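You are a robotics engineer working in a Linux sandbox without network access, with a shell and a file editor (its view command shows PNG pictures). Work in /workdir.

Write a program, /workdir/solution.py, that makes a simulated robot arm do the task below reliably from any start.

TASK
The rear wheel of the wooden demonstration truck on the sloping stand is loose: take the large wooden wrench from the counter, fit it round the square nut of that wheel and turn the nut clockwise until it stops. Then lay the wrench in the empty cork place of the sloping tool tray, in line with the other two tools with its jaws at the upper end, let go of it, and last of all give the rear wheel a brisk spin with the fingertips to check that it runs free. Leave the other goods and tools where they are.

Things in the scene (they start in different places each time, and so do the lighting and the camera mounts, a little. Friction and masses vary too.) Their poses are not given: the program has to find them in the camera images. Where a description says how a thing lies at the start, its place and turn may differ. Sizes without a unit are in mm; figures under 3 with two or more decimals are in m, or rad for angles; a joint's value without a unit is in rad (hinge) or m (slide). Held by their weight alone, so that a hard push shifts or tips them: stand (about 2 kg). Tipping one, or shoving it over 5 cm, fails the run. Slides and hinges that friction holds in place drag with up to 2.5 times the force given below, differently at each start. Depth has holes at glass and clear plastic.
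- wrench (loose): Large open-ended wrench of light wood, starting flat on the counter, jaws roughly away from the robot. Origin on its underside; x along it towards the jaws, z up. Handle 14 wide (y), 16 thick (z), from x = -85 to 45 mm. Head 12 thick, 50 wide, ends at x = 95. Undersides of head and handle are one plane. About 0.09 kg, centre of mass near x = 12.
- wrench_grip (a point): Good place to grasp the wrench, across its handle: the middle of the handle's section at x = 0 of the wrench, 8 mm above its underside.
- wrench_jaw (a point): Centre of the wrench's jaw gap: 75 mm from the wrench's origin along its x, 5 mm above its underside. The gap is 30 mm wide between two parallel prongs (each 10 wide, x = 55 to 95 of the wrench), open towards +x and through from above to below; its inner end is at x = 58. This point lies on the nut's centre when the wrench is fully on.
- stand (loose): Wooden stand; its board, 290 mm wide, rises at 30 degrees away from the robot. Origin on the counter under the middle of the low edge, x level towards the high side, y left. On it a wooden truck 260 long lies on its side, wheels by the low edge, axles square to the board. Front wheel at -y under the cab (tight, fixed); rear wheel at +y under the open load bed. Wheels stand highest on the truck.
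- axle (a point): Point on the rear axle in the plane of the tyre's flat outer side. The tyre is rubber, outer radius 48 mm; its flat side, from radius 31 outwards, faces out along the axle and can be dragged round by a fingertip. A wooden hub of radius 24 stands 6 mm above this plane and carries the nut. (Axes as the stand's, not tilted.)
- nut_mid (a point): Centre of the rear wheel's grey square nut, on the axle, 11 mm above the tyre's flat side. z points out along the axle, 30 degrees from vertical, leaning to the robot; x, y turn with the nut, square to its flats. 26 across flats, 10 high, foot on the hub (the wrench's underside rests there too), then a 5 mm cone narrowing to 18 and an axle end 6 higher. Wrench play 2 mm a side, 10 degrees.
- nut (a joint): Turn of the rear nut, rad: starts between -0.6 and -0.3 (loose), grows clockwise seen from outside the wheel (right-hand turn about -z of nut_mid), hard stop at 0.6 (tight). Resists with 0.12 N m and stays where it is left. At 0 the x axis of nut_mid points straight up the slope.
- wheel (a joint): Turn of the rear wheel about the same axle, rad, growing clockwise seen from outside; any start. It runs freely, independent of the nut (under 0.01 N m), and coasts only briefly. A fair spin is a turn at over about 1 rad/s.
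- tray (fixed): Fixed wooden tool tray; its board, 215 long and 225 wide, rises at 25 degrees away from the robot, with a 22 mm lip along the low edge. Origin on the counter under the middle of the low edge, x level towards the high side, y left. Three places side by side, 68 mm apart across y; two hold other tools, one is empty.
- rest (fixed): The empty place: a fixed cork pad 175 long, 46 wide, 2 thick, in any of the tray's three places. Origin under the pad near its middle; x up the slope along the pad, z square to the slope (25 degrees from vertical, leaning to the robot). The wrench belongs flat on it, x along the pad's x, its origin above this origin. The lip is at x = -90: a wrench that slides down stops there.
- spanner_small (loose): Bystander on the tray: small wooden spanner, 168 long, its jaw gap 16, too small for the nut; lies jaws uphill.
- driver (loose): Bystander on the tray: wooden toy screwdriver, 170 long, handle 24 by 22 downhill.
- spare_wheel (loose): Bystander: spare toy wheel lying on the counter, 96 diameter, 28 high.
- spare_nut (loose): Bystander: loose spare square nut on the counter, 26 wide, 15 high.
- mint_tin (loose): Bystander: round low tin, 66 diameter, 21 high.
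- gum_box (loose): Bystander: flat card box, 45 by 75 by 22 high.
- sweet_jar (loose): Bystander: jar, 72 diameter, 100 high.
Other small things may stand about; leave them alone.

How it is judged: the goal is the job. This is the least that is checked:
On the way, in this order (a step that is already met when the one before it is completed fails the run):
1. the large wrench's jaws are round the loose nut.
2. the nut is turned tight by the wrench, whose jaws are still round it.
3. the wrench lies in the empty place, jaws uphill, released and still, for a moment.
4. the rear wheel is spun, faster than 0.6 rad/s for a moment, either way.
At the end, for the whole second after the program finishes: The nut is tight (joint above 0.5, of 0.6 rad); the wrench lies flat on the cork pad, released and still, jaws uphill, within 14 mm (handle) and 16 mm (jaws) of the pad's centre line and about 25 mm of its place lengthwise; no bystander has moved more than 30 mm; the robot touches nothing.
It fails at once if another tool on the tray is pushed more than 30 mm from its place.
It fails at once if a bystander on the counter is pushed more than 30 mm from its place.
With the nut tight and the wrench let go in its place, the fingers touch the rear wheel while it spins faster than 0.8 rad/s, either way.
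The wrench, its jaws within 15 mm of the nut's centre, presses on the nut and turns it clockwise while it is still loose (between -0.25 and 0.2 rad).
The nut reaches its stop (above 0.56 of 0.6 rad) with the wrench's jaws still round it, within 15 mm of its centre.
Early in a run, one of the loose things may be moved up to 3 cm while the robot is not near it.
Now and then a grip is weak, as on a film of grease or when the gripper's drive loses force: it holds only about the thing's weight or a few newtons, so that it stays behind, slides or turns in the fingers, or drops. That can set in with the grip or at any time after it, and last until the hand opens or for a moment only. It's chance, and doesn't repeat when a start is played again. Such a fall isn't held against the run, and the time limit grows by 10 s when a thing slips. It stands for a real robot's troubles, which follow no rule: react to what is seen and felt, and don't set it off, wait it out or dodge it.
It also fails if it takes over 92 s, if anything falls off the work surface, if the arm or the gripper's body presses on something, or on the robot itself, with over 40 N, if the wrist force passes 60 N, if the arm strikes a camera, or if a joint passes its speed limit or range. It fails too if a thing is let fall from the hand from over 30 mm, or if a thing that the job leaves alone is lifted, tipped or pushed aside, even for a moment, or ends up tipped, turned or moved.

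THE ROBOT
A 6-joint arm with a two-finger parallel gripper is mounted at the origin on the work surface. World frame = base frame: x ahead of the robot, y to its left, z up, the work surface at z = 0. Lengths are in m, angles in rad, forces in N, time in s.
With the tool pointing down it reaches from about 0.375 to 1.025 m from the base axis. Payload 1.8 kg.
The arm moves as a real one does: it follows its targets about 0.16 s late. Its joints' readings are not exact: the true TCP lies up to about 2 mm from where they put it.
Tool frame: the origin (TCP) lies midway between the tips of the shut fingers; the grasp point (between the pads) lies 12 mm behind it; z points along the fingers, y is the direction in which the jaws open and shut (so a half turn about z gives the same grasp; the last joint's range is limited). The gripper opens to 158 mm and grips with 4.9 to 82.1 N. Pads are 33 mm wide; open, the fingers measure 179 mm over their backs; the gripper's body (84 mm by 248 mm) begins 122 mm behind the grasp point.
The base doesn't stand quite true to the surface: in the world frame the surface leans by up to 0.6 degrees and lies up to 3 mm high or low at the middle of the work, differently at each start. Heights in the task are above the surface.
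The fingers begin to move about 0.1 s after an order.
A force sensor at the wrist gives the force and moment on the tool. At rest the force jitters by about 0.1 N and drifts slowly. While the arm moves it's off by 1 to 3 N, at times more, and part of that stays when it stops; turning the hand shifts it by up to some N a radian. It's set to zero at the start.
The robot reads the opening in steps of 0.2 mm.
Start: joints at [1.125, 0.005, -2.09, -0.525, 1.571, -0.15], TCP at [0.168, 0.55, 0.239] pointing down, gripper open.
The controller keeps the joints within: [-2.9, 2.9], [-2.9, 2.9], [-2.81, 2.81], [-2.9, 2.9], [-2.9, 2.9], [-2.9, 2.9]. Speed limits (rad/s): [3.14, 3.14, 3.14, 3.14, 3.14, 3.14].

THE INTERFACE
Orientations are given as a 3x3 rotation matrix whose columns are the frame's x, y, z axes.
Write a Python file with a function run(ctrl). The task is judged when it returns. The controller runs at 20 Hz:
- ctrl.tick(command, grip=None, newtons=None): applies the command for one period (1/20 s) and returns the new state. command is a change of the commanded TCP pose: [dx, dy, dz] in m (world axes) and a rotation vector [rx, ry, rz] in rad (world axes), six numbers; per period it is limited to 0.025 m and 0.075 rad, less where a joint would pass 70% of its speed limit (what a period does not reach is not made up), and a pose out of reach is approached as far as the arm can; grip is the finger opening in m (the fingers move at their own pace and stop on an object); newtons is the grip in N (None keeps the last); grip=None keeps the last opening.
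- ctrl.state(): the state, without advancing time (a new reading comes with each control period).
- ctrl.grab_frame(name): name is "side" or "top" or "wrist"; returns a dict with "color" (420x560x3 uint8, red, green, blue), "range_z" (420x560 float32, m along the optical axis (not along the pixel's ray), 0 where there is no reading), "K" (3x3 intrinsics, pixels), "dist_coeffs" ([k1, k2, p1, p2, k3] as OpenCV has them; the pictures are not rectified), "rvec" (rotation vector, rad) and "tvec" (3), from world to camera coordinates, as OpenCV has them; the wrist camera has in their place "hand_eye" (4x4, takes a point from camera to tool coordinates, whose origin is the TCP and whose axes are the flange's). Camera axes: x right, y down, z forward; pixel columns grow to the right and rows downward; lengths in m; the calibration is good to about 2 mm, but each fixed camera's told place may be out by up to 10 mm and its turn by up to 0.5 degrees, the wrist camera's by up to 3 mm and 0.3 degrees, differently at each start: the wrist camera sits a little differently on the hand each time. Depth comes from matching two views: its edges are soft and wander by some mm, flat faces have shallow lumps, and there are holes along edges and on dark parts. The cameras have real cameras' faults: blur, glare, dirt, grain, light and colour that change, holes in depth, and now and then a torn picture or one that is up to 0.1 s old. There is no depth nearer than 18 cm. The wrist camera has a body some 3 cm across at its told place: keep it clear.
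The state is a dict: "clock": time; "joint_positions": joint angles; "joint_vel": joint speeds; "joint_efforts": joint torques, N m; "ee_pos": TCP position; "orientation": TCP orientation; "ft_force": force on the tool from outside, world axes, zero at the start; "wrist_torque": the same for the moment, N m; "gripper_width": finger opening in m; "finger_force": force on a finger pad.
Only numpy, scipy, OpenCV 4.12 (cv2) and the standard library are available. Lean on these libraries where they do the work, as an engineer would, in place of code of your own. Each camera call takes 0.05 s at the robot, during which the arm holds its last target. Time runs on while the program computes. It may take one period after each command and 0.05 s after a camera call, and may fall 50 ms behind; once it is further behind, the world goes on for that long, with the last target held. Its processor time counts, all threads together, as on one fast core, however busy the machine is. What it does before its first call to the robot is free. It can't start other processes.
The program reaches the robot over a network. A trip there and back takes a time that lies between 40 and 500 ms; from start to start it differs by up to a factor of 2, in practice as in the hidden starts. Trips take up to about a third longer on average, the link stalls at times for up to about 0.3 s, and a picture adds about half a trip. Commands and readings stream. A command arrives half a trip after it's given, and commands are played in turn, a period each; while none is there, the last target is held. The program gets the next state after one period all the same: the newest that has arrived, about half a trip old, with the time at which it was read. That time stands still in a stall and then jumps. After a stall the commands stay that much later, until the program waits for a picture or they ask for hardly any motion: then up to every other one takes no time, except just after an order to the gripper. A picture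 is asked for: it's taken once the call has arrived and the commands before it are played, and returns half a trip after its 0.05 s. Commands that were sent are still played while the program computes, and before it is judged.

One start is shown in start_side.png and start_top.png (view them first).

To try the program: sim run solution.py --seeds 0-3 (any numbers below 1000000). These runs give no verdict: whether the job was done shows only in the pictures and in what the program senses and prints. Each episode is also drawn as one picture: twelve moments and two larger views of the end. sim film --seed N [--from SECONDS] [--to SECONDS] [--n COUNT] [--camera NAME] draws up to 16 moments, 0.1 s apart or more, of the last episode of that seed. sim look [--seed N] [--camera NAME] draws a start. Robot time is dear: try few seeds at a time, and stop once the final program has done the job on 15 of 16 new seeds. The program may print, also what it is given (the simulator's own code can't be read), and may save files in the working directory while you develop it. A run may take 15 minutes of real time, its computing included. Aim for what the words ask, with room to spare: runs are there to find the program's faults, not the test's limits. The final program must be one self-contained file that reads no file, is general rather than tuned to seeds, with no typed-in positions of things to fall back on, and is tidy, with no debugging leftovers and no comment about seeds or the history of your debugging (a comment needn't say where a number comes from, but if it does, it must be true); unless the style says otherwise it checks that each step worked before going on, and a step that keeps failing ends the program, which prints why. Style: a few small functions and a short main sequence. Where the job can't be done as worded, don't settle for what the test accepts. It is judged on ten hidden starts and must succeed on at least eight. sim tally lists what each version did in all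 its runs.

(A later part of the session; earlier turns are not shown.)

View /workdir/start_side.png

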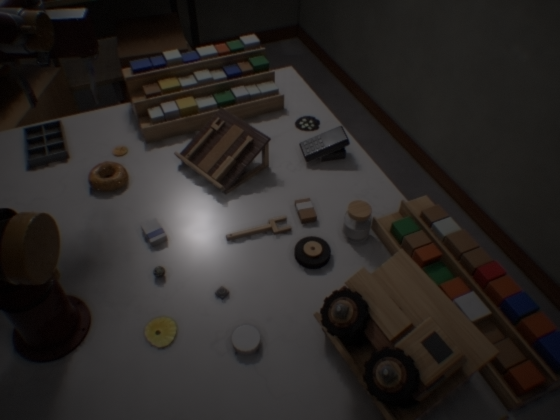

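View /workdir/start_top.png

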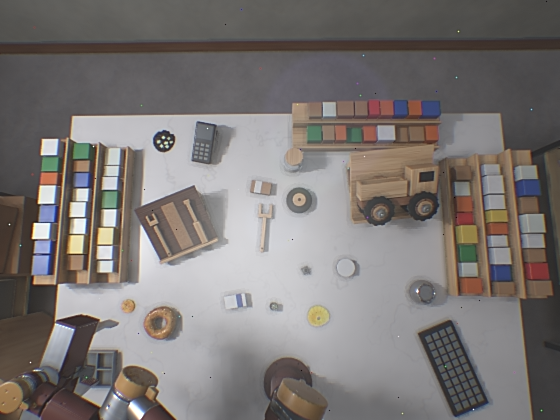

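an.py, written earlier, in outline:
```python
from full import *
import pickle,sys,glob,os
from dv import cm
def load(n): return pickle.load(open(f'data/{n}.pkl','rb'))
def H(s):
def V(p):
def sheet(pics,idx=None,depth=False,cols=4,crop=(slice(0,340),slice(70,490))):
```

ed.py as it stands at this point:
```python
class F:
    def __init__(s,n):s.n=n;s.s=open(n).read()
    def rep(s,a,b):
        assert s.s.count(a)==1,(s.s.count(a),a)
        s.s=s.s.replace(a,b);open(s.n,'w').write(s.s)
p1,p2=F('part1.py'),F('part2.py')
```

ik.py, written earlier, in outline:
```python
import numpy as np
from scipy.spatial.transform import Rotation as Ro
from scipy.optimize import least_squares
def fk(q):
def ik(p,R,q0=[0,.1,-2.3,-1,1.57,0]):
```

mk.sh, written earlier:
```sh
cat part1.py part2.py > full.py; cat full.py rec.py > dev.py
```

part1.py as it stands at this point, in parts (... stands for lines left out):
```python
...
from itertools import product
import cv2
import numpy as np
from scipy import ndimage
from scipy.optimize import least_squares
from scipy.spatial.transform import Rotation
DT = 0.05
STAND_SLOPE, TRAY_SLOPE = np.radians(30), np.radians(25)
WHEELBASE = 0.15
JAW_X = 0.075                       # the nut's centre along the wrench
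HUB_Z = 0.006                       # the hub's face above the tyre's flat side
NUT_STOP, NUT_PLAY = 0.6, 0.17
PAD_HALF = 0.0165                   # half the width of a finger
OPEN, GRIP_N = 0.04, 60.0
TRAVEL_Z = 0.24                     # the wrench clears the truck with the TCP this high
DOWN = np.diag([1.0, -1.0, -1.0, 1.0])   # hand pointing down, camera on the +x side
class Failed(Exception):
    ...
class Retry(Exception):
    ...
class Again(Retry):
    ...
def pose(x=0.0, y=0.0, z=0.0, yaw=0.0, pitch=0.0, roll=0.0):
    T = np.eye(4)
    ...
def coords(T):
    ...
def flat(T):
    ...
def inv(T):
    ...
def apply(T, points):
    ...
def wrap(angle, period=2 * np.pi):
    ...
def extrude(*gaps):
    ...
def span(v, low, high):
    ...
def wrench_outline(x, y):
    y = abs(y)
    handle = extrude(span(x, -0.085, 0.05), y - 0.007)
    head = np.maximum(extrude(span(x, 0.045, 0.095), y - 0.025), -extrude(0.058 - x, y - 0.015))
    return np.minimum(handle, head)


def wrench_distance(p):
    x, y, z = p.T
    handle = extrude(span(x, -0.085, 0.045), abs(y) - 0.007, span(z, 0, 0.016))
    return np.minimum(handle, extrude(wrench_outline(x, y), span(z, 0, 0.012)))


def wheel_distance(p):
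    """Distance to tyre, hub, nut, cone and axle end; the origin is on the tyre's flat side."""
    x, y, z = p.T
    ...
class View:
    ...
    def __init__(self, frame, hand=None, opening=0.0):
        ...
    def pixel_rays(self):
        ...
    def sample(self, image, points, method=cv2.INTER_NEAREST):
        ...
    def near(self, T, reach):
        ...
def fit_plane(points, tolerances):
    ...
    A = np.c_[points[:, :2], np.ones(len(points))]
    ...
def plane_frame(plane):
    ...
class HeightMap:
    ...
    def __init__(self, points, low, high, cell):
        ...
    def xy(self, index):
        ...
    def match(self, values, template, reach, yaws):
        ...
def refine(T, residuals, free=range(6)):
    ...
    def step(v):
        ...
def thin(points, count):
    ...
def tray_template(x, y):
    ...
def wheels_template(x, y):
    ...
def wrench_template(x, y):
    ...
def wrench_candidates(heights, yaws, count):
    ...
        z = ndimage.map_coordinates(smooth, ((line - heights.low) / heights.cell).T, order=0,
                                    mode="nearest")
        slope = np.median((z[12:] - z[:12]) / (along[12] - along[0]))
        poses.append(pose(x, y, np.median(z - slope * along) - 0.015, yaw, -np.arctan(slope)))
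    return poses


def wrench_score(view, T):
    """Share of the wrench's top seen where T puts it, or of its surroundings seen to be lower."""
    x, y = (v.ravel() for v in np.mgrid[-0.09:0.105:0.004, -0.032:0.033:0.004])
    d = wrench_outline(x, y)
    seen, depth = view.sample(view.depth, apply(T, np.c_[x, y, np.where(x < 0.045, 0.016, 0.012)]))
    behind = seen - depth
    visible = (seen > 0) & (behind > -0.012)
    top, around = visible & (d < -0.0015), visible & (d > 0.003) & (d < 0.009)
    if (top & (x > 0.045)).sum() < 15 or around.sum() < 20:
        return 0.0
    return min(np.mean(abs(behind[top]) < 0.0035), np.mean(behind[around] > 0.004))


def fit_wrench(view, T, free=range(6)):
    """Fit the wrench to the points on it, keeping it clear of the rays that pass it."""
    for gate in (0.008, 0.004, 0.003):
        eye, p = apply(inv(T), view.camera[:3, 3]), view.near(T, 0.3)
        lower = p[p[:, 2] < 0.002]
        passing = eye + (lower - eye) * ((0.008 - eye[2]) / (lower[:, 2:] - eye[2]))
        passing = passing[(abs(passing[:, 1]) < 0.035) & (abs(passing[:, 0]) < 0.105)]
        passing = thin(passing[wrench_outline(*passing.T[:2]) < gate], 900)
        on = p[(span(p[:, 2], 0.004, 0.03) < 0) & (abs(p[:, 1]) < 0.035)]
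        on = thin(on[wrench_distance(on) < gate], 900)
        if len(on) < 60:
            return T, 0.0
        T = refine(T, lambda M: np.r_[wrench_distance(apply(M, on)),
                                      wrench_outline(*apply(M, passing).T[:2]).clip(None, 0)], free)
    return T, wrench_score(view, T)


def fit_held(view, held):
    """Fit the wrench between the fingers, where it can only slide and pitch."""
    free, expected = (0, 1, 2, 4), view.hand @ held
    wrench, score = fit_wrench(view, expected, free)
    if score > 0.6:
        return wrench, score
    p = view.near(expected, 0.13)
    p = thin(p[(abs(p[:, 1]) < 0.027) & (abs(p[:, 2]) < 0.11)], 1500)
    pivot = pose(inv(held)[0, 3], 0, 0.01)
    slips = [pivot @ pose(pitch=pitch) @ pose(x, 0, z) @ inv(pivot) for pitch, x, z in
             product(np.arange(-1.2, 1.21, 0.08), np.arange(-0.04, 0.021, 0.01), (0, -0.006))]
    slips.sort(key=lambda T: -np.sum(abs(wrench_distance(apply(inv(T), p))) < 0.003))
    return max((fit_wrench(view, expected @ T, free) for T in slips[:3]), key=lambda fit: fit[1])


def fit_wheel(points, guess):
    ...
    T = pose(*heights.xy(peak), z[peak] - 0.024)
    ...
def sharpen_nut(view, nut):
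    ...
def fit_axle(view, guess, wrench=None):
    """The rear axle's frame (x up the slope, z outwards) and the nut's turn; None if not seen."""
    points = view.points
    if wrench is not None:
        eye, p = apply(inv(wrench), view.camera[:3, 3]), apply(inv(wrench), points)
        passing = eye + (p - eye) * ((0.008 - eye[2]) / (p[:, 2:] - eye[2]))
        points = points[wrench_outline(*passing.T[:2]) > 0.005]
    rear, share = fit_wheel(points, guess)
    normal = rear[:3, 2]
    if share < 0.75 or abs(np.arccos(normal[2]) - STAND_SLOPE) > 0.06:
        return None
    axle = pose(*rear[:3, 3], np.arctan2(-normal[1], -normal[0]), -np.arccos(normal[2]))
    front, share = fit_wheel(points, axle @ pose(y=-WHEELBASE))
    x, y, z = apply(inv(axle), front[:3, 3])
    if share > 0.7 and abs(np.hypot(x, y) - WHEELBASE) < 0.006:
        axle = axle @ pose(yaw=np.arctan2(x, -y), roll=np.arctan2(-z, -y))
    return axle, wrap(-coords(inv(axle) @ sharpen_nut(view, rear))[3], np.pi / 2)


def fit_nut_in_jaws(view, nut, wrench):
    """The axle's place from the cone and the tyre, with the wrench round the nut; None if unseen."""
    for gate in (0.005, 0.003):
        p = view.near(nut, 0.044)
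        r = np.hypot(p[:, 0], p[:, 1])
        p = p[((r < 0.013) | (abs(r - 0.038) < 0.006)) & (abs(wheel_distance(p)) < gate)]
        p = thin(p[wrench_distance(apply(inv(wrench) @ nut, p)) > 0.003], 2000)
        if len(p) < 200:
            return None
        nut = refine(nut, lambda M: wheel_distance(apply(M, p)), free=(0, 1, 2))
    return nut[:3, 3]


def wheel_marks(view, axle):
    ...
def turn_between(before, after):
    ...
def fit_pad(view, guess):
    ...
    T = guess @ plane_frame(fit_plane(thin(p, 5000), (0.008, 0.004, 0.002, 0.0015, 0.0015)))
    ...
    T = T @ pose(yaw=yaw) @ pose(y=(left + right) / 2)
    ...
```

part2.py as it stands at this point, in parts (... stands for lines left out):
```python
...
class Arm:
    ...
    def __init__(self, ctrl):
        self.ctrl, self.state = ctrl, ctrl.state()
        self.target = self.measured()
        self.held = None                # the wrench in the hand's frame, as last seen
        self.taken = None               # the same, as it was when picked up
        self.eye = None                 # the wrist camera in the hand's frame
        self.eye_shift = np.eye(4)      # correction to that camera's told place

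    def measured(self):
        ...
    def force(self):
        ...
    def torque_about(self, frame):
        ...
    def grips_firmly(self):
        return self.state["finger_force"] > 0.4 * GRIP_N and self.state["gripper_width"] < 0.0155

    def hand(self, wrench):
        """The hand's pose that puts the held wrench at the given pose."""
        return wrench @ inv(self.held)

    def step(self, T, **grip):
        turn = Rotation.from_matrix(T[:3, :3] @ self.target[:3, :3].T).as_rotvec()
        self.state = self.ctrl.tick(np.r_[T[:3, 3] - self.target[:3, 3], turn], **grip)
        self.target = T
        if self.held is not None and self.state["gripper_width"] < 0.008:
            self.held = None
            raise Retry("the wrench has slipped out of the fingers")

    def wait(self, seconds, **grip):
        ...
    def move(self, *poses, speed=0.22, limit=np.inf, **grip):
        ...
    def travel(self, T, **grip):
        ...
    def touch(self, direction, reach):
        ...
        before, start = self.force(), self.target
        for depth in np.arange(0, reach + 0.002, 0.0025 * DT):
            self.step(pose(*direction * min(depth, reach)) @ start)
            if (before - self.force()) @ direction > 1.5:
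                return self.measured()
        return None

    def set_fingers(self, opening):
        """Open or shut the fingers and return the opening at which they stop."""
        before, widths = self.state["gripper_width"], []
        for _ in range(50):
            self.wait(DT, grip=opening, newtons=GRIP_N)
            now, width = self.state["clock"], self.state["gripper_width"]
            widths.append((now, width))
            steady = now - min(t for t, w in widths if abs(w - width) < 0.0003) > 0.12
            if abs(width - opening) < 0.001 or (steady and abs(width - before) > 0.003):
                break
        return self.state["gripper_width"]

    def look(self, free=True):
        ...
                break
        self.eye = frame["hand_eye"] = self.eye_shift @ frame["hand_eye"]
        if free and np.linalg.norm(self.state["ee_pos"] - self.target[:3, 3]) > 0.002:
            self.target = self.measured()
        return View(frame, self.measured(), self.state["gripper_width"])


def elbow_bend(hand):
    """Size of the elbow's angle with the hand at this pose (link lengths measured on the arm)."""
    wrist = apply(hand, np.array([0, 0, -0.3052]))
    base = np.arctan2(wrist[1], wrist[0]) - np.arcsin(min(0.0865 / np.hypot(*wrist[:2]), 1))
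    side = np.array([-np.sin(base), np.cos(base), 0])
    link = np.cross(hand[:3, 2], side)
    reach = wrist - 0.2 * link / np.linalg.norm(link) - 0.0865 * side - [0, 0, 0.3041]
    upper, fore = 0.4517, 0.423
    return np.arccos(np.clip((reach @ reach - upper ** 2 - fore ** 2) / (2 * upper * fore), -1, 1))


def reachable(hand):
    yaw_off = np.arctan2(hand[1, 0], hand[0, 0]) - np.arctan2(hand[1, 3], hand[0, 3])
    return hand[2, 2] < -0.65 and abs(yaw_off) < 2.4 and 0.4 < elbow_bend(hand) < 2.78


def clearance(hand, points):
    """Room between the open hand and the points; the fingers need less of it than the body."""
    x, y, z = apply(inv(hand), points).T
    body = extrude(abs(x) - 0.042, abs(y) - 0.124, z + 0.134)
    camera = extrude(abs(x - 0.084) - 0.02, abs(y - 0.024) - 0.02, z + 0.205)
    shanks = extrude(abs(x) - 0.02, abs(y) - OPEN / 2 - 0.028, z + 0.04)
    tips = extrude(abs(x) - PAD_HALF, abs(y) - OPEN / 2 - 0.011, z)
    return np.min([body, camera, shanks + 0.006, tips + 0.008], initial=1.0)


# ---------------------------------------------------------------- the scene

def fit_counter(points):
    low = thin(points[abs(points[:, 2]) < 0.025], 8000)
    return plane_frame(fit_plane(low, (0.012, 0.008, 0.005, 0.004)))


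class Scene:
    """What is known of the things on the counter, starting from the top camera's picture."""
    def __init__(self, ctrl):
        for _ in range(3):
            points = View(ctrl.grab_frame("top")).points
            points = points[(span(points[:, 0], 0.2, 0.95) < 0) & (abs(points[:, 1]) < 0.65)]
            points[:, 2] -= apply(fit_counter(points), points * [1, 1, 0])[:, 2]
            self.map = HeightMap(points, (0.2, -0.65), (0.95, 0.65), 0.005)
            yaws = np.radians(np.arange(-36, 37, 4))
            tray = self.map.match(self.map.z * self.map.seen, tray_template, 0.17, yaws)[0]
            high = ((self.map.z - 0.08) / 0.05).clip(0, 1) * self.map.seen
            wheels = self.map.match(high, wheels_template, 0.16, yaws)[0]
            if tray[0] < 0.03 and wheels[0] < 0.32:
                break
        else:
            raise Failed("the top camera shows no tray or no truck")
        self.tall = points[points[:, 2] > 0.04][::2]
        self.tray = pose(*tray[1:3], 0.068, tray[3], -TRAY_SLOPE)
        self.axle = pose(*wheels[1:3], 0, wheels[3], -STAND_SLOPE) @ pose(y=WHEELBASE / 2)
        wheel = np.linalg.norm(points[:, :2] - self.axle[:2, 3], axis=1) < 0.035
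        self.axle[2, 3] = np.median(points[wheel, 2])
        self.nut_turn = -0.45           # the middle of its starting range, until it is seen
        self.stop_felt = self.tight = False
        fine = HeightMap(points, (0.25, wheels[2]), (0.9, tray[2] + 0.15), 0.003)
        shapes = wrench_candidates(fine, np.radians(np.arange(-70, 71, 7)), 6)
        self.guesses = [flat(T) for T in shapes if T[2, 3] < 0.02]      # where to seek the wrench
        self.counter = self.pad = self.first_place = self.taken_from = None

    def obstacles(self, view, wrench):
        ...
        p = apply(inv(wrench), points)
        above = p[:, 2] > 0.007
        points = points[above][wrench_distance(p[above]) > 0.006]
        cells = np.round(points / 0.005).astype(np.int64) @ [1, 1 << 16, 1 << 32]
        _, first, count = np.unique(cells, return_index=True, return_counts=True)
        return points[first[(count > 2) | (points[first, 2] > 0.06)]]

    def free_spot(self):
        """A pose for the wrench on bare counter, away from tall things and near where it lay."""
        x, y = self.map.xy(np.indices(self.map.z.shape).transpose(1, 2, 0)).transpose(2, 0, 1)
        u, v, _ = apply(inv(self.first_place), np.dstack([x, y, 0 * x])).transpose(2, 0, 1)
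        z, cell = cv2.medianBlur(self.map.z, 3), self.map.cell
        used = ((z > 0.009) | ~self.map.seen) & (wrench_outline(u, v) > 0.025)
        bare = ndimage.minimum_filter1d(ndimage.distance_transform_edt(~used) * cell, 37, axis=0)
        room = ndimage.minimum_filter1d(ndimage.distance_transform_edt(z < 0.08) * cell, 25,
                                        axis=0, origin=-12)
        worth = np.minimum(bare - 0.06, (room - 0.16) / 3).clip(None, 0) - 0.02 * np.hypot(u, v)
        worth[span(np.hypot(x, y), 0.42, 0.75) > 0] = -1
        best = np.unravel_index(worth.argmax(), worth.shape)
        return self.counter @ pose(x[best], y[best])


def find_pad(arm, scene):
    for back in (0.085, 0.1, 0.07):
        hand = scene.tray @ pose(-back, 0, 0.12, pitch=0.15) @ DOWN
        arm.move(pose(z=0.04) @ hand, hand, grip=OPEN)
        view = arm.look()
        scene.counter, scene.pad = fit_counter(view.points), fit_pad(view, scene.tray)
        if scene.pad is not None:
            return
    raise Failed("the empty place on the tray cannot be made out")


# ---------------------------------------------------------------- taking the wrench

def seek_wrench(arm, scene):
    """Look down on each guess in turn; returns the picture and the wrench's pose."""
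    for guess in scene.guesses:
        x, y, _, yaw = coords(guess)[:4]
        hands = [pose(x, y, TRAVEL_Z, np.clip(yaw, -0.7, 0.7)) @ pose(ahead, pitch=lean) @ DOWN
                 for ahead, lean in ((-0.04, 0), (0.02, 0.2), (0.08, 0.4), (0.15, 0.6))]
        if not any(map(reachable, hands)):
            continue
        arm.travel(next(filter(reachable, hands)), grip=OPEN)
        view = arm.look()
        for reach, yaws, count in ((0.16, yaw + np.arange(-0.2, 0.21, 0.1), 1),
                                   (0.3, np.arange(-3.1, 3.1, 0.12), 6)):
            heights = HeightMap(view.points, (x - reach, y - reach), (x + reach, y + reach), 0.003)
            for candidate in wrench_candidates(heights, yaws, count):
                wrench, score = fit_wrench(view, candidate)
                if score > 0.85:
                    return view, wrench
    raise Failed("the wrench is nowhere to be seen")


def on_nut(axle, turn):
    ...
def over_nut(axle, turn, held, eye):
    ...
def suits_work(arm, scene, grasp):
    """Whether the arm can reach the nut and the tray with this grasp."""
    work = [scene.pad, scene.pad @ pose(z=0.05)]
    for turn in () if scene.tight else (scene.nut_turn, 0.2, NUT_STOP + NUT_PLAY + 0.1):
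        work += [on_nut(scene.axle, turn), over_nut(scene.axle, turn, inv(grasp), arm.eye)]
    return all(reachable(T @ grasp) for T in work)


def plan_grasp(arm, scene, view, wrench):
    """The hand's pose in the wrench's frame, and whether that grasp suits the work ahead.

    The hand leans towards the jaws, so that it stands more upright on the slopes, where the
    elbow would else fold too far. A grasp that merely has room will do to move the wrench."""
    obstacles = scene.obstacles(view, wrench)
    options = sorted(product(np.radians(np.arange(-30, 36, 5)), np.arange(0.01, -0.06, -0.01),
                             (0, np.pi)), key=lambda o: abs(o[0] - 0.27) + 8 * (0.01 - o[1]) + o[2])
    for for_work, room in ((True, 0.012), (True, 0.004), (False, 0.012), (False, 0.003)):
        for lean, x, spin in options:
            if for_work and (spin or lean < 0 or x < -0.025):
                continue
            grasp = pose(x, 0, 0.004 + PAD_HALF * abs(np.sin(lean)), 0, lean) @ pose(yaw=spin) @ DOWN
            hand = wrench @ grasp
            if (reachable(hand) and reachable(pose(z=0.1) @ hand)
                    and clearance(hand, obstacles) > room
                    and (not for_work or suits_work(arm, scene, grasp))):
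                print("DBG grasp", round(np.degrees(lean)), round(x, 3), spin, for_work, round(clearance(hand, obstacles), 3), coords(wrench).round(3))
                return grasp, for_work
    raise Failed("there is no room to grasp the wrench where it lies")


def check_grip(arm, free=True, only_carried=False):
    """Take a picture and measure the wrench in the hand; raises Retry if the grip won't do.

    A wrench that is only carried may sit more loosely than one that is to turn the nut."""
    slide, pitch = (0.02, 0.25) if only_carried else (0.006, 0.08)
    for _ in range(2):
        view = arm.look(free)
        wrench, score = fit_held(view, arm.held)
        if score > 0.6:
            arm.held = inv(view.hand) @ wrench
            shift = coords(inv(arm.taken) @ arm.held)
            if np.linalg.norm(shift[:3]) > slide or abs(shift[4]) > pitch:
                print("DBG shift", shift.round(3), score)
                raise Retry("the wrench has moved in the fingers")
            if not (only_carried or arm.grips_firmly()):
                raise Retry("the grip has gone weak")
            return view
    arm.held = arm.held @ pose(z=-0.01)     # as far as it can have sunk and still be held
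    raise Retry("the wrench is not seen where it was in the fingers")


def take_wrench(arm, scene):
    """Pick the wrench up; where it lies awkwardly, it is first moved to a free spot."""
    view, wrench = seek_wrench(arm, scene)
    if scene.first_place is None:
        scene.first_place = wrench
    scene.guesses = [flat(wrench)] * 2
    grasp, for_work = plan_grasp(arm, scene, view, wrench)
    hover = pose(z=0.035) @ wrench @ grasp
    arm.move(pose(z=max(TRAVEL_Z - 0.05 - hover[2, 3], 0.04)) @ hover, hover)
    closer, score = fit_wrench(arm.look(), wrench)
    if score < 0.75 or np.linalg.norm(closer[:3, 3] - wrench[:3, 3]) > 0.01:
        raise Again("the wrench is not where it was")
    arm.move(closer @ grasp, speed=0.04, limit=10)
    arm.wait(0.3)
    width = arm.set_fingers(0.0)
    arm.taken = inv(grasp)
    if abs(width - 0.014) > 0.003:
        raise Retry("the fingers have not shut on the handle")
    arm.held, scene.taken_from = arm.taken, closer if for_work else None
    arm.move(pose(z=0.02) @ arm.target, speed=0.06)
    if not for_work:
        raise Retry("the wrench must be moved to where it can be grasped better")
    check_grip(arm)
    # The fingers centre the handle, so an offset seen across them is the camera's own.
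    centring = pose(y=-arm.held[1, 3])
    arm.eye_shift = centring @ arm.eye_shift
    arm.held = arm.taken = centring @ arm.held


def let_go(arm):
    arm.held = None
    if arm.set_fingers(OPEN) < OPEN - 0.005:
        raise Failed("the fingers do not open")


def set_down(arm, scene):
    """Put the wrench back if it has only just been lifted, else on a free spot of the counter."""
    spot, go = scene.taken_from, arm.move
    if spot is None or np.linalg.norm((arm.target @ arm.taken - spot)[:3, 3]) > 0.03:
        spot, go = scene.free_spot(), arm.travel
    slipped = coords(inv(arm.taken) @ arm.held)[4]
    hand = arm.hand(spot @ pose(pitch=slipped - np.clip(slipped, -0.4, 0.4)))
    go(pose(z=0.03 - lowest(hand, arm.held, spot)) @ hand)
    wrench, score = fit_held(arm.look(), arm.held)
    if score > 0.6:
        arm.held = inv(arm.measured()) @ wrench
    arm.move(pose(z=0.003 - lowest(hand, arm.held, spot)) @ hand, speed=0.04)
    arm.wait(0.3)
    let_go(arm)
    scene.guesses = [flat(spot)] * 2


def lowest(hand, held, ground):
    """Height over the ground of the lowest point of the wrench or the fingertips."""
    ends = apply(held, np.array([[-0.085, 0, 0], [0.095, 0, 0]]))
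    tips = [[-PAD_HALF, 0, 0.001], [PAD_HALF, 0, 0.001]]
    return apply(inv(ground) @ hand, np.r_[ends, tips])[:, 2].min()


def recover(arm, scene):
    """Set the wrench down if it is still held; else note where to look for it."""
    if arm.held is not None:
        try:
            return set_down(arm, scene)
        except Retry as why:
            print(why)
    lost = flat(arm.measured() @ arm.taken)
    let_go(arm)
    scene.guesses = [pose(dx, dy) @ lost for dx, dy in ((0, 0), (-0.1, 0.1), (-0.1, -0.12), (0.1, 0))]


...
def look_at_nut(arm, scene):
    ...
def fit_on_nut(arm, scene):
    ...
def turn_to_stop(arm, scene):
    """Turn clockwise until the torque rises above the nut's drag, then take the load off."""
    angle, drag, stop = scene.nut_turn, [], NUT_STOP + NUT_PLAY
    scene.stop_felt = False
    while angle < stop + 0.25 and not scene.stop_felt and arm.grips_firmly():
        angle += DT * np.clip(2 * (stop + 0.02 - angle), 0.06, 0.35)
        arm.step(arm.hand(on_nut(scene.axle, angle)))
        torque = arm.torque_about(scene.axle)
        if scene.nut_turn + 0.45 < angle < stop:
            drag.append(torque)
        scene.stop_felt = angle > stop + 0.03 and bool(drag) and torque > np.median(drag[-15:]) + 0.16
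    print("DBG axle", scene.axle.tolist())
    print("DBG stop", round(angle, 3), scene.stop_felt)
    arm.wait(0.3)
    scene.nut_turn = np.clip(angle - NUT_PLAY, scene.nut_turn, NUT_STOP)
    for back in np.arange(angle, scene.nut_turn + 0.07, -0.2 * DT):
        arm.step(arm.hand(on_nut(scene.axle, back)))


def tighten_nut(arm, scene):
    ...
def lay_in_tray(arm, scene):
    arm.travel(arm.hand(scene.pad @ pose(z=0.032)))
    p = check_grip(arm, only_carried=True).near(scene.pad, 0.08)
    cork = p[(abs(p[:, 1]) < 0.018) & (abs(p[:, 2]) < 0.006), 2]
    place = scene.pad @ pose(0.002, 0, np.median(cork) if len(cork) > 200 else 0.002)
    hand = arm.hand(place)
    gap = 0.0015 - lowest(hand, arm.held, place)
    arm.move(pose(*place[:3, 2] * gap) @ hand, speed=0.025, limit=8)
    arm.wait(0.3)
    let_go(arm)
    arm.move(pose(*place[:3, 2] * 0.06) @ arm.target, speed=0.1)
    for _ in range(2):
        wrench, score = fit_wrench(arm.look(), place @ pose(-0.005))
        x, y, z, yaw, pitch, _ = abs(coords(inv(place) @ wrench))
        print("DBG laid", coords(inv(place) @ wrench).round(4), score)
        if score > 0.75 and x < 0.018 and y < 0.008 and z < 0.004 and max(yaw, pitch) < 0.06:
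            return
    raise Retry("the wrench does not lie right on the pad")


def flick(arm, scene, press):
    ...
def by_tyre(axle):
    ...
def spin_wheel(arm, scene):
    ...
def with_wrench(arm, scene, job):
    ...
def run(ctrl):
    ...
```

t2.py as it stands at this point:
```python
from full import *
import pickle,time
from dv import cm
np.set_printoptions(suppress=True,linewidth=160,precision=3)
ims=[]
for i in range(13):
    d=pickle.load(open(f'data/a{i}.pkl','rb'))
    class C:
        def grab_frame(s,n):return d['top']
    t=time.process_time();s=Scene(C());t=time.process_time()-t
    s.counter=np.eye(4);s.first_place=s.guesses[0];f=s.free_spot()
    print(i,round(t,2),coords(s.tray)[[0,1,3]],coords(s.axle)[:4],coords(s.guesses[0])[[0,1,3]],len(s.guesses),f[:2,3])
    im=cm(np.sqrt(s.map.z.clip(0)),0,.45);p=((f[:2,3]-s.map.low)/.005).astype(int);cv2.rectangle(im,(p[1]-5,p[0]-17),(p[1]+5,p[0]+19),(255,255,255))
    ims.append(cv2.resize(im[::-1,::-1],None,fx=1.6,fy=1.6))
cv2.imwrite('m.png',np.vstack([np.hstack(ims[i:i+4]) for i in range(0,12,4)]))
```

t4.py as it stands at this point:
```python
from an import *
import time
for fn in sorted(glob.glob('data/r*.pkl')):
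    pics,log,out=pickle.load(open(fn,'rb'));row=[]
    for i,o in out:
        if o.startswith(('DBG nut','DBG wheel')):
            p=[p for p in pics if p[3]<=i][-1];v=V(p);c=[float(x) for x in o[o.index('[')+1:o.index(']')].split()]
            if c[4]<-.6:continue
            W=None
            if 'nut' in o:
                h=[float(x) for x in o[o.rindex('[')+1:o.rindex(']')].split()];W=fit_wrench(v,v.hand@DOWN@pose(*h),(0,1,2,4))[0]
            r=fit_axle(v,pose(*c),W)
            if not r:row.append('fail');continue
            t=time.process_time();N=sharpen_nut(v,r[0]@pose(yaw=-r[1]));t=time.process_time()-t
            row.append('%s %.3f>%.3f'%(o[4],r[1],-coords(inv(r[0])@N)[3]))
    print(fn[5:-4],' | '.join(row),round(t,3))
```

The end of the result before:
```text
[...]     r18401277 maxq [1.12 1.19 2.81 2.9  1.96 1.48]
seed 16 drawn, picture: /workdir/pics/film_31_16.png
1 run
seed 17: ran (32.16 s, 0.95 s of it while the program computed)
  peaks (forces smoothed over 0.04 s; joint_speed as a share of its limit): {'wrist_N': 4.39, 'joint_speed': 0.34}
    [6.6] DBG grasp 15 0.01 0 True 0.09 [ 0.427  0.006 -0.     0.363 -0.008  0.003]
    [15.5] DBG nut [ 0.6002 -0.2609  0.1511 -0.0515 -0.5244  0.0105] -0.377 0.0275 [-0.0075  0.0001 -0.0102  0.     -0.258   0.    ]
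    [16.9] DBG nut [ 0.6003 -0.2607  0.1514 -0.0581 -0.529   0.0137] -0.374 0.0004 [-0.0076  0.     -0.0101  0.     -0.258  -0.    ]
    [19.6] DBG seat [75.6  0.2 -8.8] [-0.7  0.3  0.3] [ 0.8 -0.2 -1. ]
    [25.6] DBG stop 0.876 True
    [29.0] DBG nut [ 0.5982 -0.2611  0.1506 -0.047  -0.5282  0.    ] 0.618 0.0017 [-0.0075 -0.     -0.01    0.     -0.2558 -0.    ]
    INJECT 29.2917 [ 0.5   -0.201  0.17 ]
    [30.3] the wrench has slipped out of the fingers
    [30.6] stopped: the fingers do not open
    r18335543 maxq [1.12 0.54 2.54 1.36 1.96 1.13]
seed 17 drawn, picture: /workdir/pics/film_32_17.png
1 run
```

```bash
cd /workdir; python3 -c "
from an import *
P=[]
for n,ix in (('r18386135',(6,7,8,10,11,12)),('r18401277',(7,8,9,10,11,12))):
  pics,log,out=load(n);P+=[pics[i] for i in ix]
  for c,k,s in log:
    if np.linalg.norm(s['ft_force'])>15:print(n,'%.2f'%s['clock'],s['ee_pos'],s['ft_force'].round(),s['joint_positions'])
sheet(P)
" | awk 'NR%2==1' | head -60
```

View /workdir/m.png

```text
r18386135 43.07 [0.453 0.055 0.014] [-3. -1. 18.] [-0.061  0.338 -2.249 -0.646  1.559 -0.061]
r18386135 43.21 [0.456 0.055 0.013] [-4. -1. 20.] [-0.061  0.341 -2.247 -0.655  1.558 -0.061]
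r18386135 43.32 [0.457 0.055 0.013] [-4. -1. 20.] [-0.061  0.342 -2.247 -0.656  1.558 -0.061]
r18386135 43.40 [0.457 0.055 0.013] [-5. -1. 21.] [-0.061  0.342 -2.247 -0.657  1.558 -0.061]
r18386135 72.65 [0.483 0.369 0.08 ] [-19. -11.  23.] [ 0.528  0.364 -2.277 -1.206  1.533  0.312]
r18386135 72.76 [0.483 0.369 0.08 ] [-29. -17.  36.] [ 0.528  0.365 -2.278 -1.209  1.533  0.312]
r18386135 72.85 [0.483 0.369 0.08 ] [-30. -18.  37.] [ 0.528  0.365 -2.278 -1.209  1.533  0.312]
r18386135 76.76 [0.483 0.369 0.08 ] [-17. -10.  20.] [ 0.527  0.362 -2.273 -1.195  1.536  0.312]
r18386135 76.85 [0.483 0.369 0.08 ] [-24. -14.  28.] [ 0.527  0.363 -2.274 -1.197  1.535  0.312]
r18386135 76.96 [0.483 0.369 0.08 ] [-25. -15.  30.] [ 0.527  0.363 -2.274 -1.198  1.535  0.312]
r18386135 77.06 [0.483 0.369 0.08 ] [-26. -15.  31.] [ 0.527  0.363 -2.274 -1.198  1.535  0.312]
r18386135 77.16 [0.483 0.369 0.08 ] [-26. -15.  31.] [ 0.527  0.363 -2.274 -1.198  1.535  0.312]
r18401277 92.40 [0.443 0.401 0.081] [-26. -16.  29.] [ 0.62   0.38  -2.367 -1.404  1.513  0.262]
r18401277 92.50 [0.443 0.401 0.081] [-30. -19.  34.] [ 0.62   0.381 -2.368 -1.406  1.512  0.262]
r18401277 92.60 [0.443 0.401 0.081] [-31. -20.  35.] [ 0.62   0.381 -2.368 -1.406  1.512  0.262]
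r18401277 92.69 [0.443 0.401 0.081] [-31. -20.  35.] [ 0.62   0.381 -2.368 -1.406  1.512  0.262]
```

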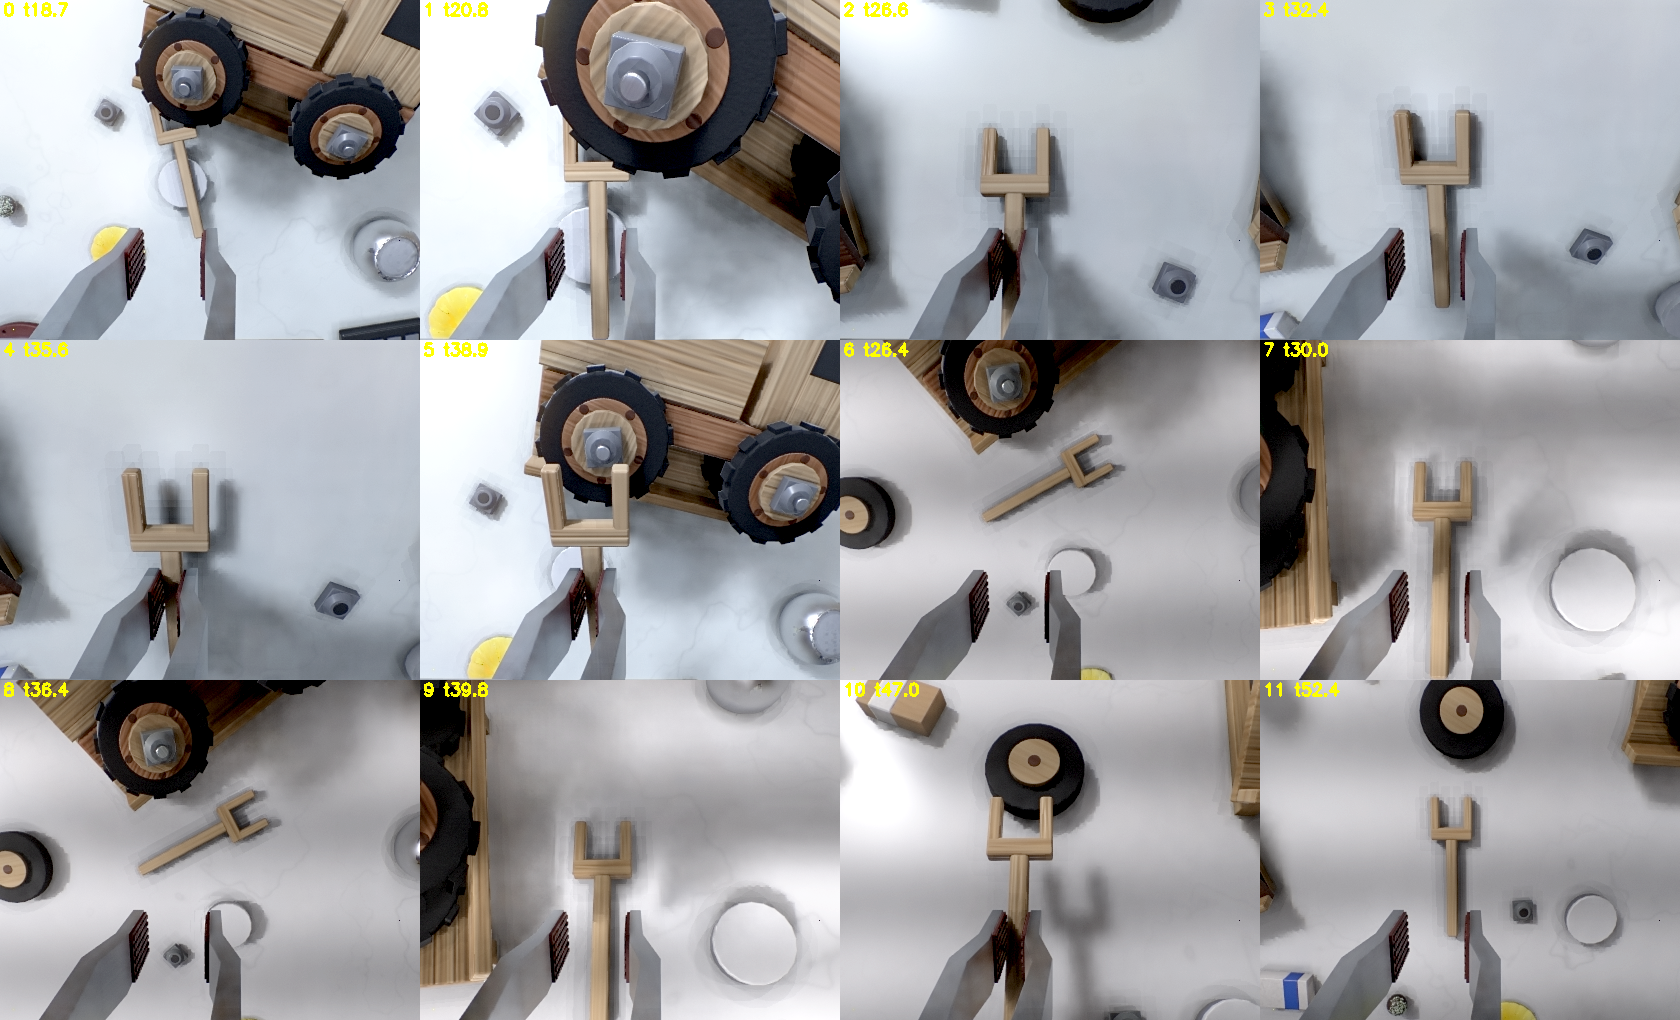

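```bash
cd /workdir; python3 - <<'E'
from ed import *
p1.rep('''def wrench_distance(p):
    x, y, z = p.T
    handle = extrude(span(x, -0.085, 0.045), abs(y) - 0.007, span(z, 0, 0.016))
    return np.minimum(handle, extrude(wrench_outline(x, y), span(z, 0, 0.012)))''','''def wrench_distance(p, sag=0.0):
    """z = 0 is the head's lower face; upside down, the handle reaches `sag` below it."""
    x, y, z = p.T
    handle = extrude(span(x, -0.085, 0.045), abs(y) - 0.007, span(z + sag, 0, 0.016))
    return np.minimum(handle, extrude(wrench_outline(x, y), span(z, 0, 0.012)))''')
p1.rep("def wrench_score(view, T):","def wrench_score(view, T, sag):")
p1.rep("    seen, depth = view.sample(view.depth, apply(T, np.c_[x, y, np.where(x < 0.045, 0.016, 0.012)]))","    z = np.where(x < 0.045, 0.016 - sag, 0.012)\n    seen, depth = view.sample(view.depth, apply(T, np.c_[x, y, z]))")
p1.rep("def fit_wrench(view, T, free=range(6)):","def fit_wrench(view, T, sag, free=range(6)):")
p1.rep("wrench_distance(on) < gate","wrench_distance(on, sag) < gate")
p1.rep("wrench_distance(apply(M, on)),","wrench_distance(apply(M, on), sag),")
p1.rep("return T, wrench_score(view, T)",'''return T, wrench_score(view, T, sag)


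def handle_sag(view, T):
    """0 if the handle's top stands above the head's; if they are flush the wrench is upside down."""
    p = view.near(T, 0.1)
    x, y, z = p[(wrench_outline(p[:, 0], p[:, 1]) < -0.002) & (abs(p[:, 2] - 0.013) < 0.007)].T
    handle, bridge = z[span(x, 0.025, 0.042) < 0], z[span(x, 0.048, 0.065) < 0]
    if min(len(handle), len(bridge)) < 20:
        return None
    return 0.0 if np.median(handle) - np.median(bridge) > 0.0015 else 0.004''')
p1.rep("def fit_held(view, held):","def fit_held(view, held, sag):")
p1.rep("fit_wrench(view, expected, free)","fit_wrench(view, expected, sag, free)")
p1.rep("wrench_distance(apply(inv(T), p))","wrench_distance(apply(inv(T), p), sag)")
p1.rep("    return max((fit_wrench(view, expected @ T, free) for T in slips[:3]), key=lambda fit: fit[1])","    fits = [fit_wrench(view, expected @ T, sag, free) for T in slips[:3]]\n    return max(fits, key=lambda fit: fit[1])")
p2.rep('''        self.eye = None ''','''        self.sag = 0.0                  # see wrench_distance()
        self.eye = None ''')
p2.rep('''    def step(self, T''','''    def gap_below(self, hand, ground):
        """Height over `ground` of the held wrench or the fingertips, with the hand at `hand`."""
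        wrench = [[-0.085, 0, -self.sag], [0.045, 0, -self.sag], [0.095, 0, 0]]
        tips = [[-PAD_HALF, 0, 0.001], [PAD_HALF, 0, 0.001]]
        return apply(inv(ground) @ hand, np.r_[apply(self.held, wrench), tips])[:, 2].min()

    def step(self, T''')
a=p2.s.index('def lowest(');b=p2.s.index('def recover(');p2.rep(p2.s[a:b],'')
p2.s=p2.s.replace("lowest(hand, arm.held, ","arm.gap_below(hand, ")
a=p2.s.index('    def set_fingers(');b=p2.s.index('    def look(')
p2.rep(p2.s[a:b],'''    def shut(self):
        """Shut the fingers and return the opening at which they stop."""
        for _ in range(40):
            self.wait(DT, grip=0.0, newtons=GRIP_N)
            if self.grips_firmly() or self.state["gripper_width"] < 0.008:
                break
        return self.state["gripper_width"]

    def let_go(self):
        self.held = None
        for _ in range(60):
            self.wait(DT, grip=OPEN, newtons=GRIP_N)
            if self.state["gripper_width"] > OPEN - 0.003:
                return
        raise Failed("the fingers do not open")

''')
a=p2.s.index('def let_go(arm)');b=p2.s.index('def set_down(');p2.rep(p2.s[a:b],'')
p2.s=p2.s.replace("let_go(arm)","arm.let_go()")
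p2.rep("arm.set_fingers(0.0)","arm.shut()")
a=p2.s.index('def elbow_bend(');b=p2.s.index('def clearance(')
p2.rep(p2.s[a:b],'''def reachable(hand):
    """Whether joints 3, 4 and 6 stay inside their limits (link lengths as measured on the arm)."""
    upper, fore = 0.4517, 0.423
    wrist = apply(hand, np.array([0, 0, -0.3052]))
    base = np.arctan2(wrist[1], wrist[0]) - np.arcsin(min(0.0865 / np.hypot(*wrist[:2]), 1))
    ahead, side = np.array([[np.cos(base), np.sin(base), 0], [-np.sin(base), np.cos(base), 0]])
    link = np.cross(hand[:3, 2], side)
    link /= np.linalg.norm(link)
    r, z = (wrist - 0.2 * link) @ ahead, wrist[2] - 0.2 * link[2] - 0.3041
    elbow = np.arccos(np.clip((r * r + z * z - upper ** 2 - fore ** 2) / (2 * upper * fore), -1, 1))
    shoulder = np.arctan2(r, z) - np.arctan2(fore * np.sin(elbow), upper + fore * np.cos(elbow))
    joint4 = np.arctan2(link @ ahead, link[2]) - shoulder - elbow
    joint6 = np.arctan2(-hand[:3, 1] @ link, hand[:3, 0] @ link)
    turned = np.arctan2(hand[1, 0], hand[0, 0]) - base
    return (hand[2, 2] < -0.65 and 0.4 < elbow < 2.78 and abs(joint4) < 2.3
            and max(abs(joint6), abs(turned)) < 2.8)


''')
a=p2.s.index('    def free_spot(');b=p2.s.index('def find_pad(')
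t=p2.s[a:b]
p2.rep(t,t.replace("free_spot(","free_spots(").replace('"""A pose for the wrench on bare counter, away from tall things and near where it lay."""','"""Poses for the wrench on bare counter, away from tall things, the best first."""').replace('''        best = np.unravel_index(worth.argmax(), worth.shape)
        return self.counter @ pose(x[best], y[best])
''','''        best = sorted(((i, worth[i].argmax()) for i in range(0, len(worth), 4)), key=lambda k: -worth[k])
        return [self.counter @ pose(x[k], y[k]) for k in best if worth[k] > worth[best[0]] - 0.025]
''').replace("worth[span(np.hypot(x, y), 0.42, 0.75) > 0] = -1","worth[(span(x, 0.4, 0.75) > 0) | (abs(v) > 0.3)] = -1"))
p2.rep("self.counter = self.pad = self.first_place = self.taken_from = None","self.counter = self.pad = self.spots = self.taken_from = None")
p2.rep("def free_spots(self):","def free_spots(self, wrench):")
p2.rep("inv(self.first_place)","inv(wrench)")
p2.rep('''    if scene.first_place is None:
        scene.first_place = wrench
''','''    if scene.spots is None:
        scene.spots = scene.free_spots(wrench)
''')
p2.rep('''def plan_grasp(''','''def spot_for(scene, grasp):
    """The best free spot to which the arm can carry the wrench with this grasp, or None."""
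    return next((spot for spot in scene.spots
                 if reachable(spot @ grasp) and reachable(pose(z=TRAVEL_Z) @ spot @ grasp)), None)


def plan_grasp(''')
a=p2.s.index('    options = sorted(product(');b=p2.s.index('    raise Failed("there is no room')
p2.rep(p2.s[a:b],'''    options = sorted(product(np.radians(np.arange(-30, 36, 5)), np.arange(0.01, -0.06, -0.01)),
                     key=lambda option: abs(option[0] - 0.27) - 8 * option[1])
    for for_work, room in ((True, 0.012), (True, 0.004), (False, 0.012), (False, 0.002)):
        for lean, x in options:
            if for_work and (lean < 0 or x < -0.025):
                continue
            grasp = pose(x, 0, 0.004 + PAD_HALF * abs(np.sin(lean)), pitch=lean) @ DOWN
            hand = wrench @ grasp
            if (reachable(hand) and reachable(pose(z=TRAVEL_Z - hand[2, 3]) @ hand)
                    and clearance(hand, obstacles) > room
                    and (suits_work(arm, scene, grasp) if for_work
                         else spot_for(scene, grasp) is not None)):
                print("DBG grasp", round(np.degrees(lean)), round(x, 3), for_work, round(clearance(hand, obstacles), 3), coords(wrench).round(3))
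                return grasp, for_work
''')
p2.rep("fit_wrench(view, candidate)","fit_wrench(view, candidate, 0.0)")
p2.rep("wrench, score = fit_held(view, arm.held)","wrench, score = fit_held(view, arm.held, arm.sag)")
p2.rep("fit_held(arm.look(), arm.held)","fit_held(arm.look(), arm.held, arm.sag)")
p2.rep('''    closer, score = fit_wrench(arm.look(), wrench)
''','''    view = arm.look()
    closer, score = fit_wrench(view, wrench, 0.0)
    sag = handle_sag(view, closer)
    arm.sag = arm.sag if sag is None else sag
    if arm.sag:
        print("the wrench lies upside down, and is used as it lies")
        closer, score = fit_wrench(view, closer, arm.sag)
    grasp = pose(z=-arm.sag) @ grasp
''')
p2.rep("arm.taken, closer if for_work else None","arm.taken, closer @ pose(z=-arm.sag) if for_work else None")
p2.rep("spot, go = scene.free_spot(), arm.travel","spot, go = spot_for(scene, inv(arm.taken)), arm.travel\n        spot = scene.spots[0] if spot is None else spot")
p2.rep("[:3, 3]) > 0.03:","[:3, 3]) > 0.035:")
p2.rep("gap = 0.0015 -","gap = 0.0025 -")
p2.rep('''    for _ in range(2):
        wrench, score = fit_wrench(arm.look(), place @ pose(-0.005))''','''    place = place @ pose(z=arm.sag)
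    for _ in range(2):
        wrench, score = fit_wrench(arm.look(), place @ pose(-0.005), arm.sag)''')
p2.rep("z < 0.004 and max(yaw, pitch) < 0.06","z < 0.005 and max(yaw, pitch) < 0.08")
a=p2.s.index('    angle, drag, stop =');b=p2.s.index('    print("DBG axle"')
p2.rep(p2.s[a:b],'''    angle, drag, stop = scene.nut_turn, [], NUT_STOP + NUT_PLAY
    scene.stop_felt = False
    while not scene.stop_felt and arm.grips_firmly():
        angle += DT * np.clip(2 * (stop + 0.02 - angle), 0.06, 0.35)
        arm.step(arm.hand(on_nut(scene.axle, angle)))
        torque = arm.torque_about(scene.axle)
        if scene.nut_turn + 0.4 < angle < stop:
            drag.append(torque)
        # Joints and contacts give a little, and a low-friction stand turns before the torque grows.
        if drag:
            rise = torque - np.median(drag[-15:])
            scene.stop_felt = angle > stop + (0.03 if rise > 0.16 else 0.22)
        else:
            scene.stop_felt = angle > stop + 0.16
''')
p2.s=p2.s.replace("stop_felt","turned");p2.rep("def run(","def run(")
E
sh mk.sh; python3 -c "
from an import *
import ik
for fn in sorted(glob.glob('data/r*.pkl')):
    pics,log,out=pickle.load(open(fn,'rb'));row=[]
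    for i,o in out:
        if o.startswith('DBG grasp'):
            p=[p for p in pics if p[3]>i]
            if not p:continue
            v=V(p[0]);W=pose(*[float(x) for x in o[o.index('[')+1:o.index(']')].split()]);T,s=fit_wrench(v,W,0.)
            q=v.near(T,.1);x,y,z=q[(wrench_outline(q[:,0],q[:,1])<-.002)&(abs(q[:,2]-.013)<.007)].T
            g=handle_sag(v,T);T2,s2=fit_wrench(v,T,g or 0.)
            row.append('%.1f %s s%.2f p%.3f'%((np.median(z[span(x,.025,.042)<0])-np.median(z[span(x,.048,.065)<0]))*1e3,g,s2,coords(T2)[4]))
    bad=[round(l[2]['clock'],1) for l in log[::5] if not reachable(H(l[2]))]
    print(fn[5:-4],row,bad[:1],bad[-1:])
"
```

```text
r17384557 [] [] []
r17557701 [] [] []
r17826497 ['3.6 0.0 s1.00 p0.010'] [] []
r17827135 ['3.7 0.0 s1.00 p-0.011'] [] []
r17828815 ['3.9 0.0 s1.00 p0.002'] [] []
r17911818 ['3.8 0.0 s1.00 p-0.003'] [] []
r17915271 ['3.8 0.0 s1.00 p0.003'] [] []
r17915703 ['3.9 0.0 s1.00 p0.004'] [] []
r17916829 ['3.9 0.0 s1.00 p0.000'] [] []
r17956805 ['3.9 0.0 s1.00 p0.002'] [] []
r17960698 ['3.7 0.0 s1.00 p0.006'] [] []
r18120571 ['3.8 0.0 s1.00 p-0.005', '3.8 0.0 s1.00 p-0.006', '3.7 0.0 s1.00 p-0.008', '3.7 0.0 s1.00 p-0.007', '3.7 0.0 s1.00 p-0.007'] [] []
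r18171573 ['3.8 0.0 s1.00 p-0.008'] [] []
r18220077 ['4.1 0.0 s1.00 p0.002', '4.0 0.0 s1.00 p-0.437'] [] []
r18278153 ['3.9 0.0 s1.00 p-0.006', '3.9 0.0 s1.00 p-0.007'] [] []
r18335543 ['4.1 0.0 s1.00 p-0.008'] [] []
r18386135 ['3.8 0.0 s1.00 p-0.005', '1.5 0.004 s0.00 p0.047', '0.9 0.004 s1.00 p0.001', '0.8 0.004 s1.00 p0.000'] [39.0] [55.3]
r18401277 ['4.1 0.0 s1.00 p0.001', '0.8 0.004 s1.00 p-0.005', '1.1 0.004 s1.00 p-0.007', '1.1 0.004 s1.00 p0.004', '0.9 0.004 s1.00 p-0.433'] [45.1] [50.5]
```

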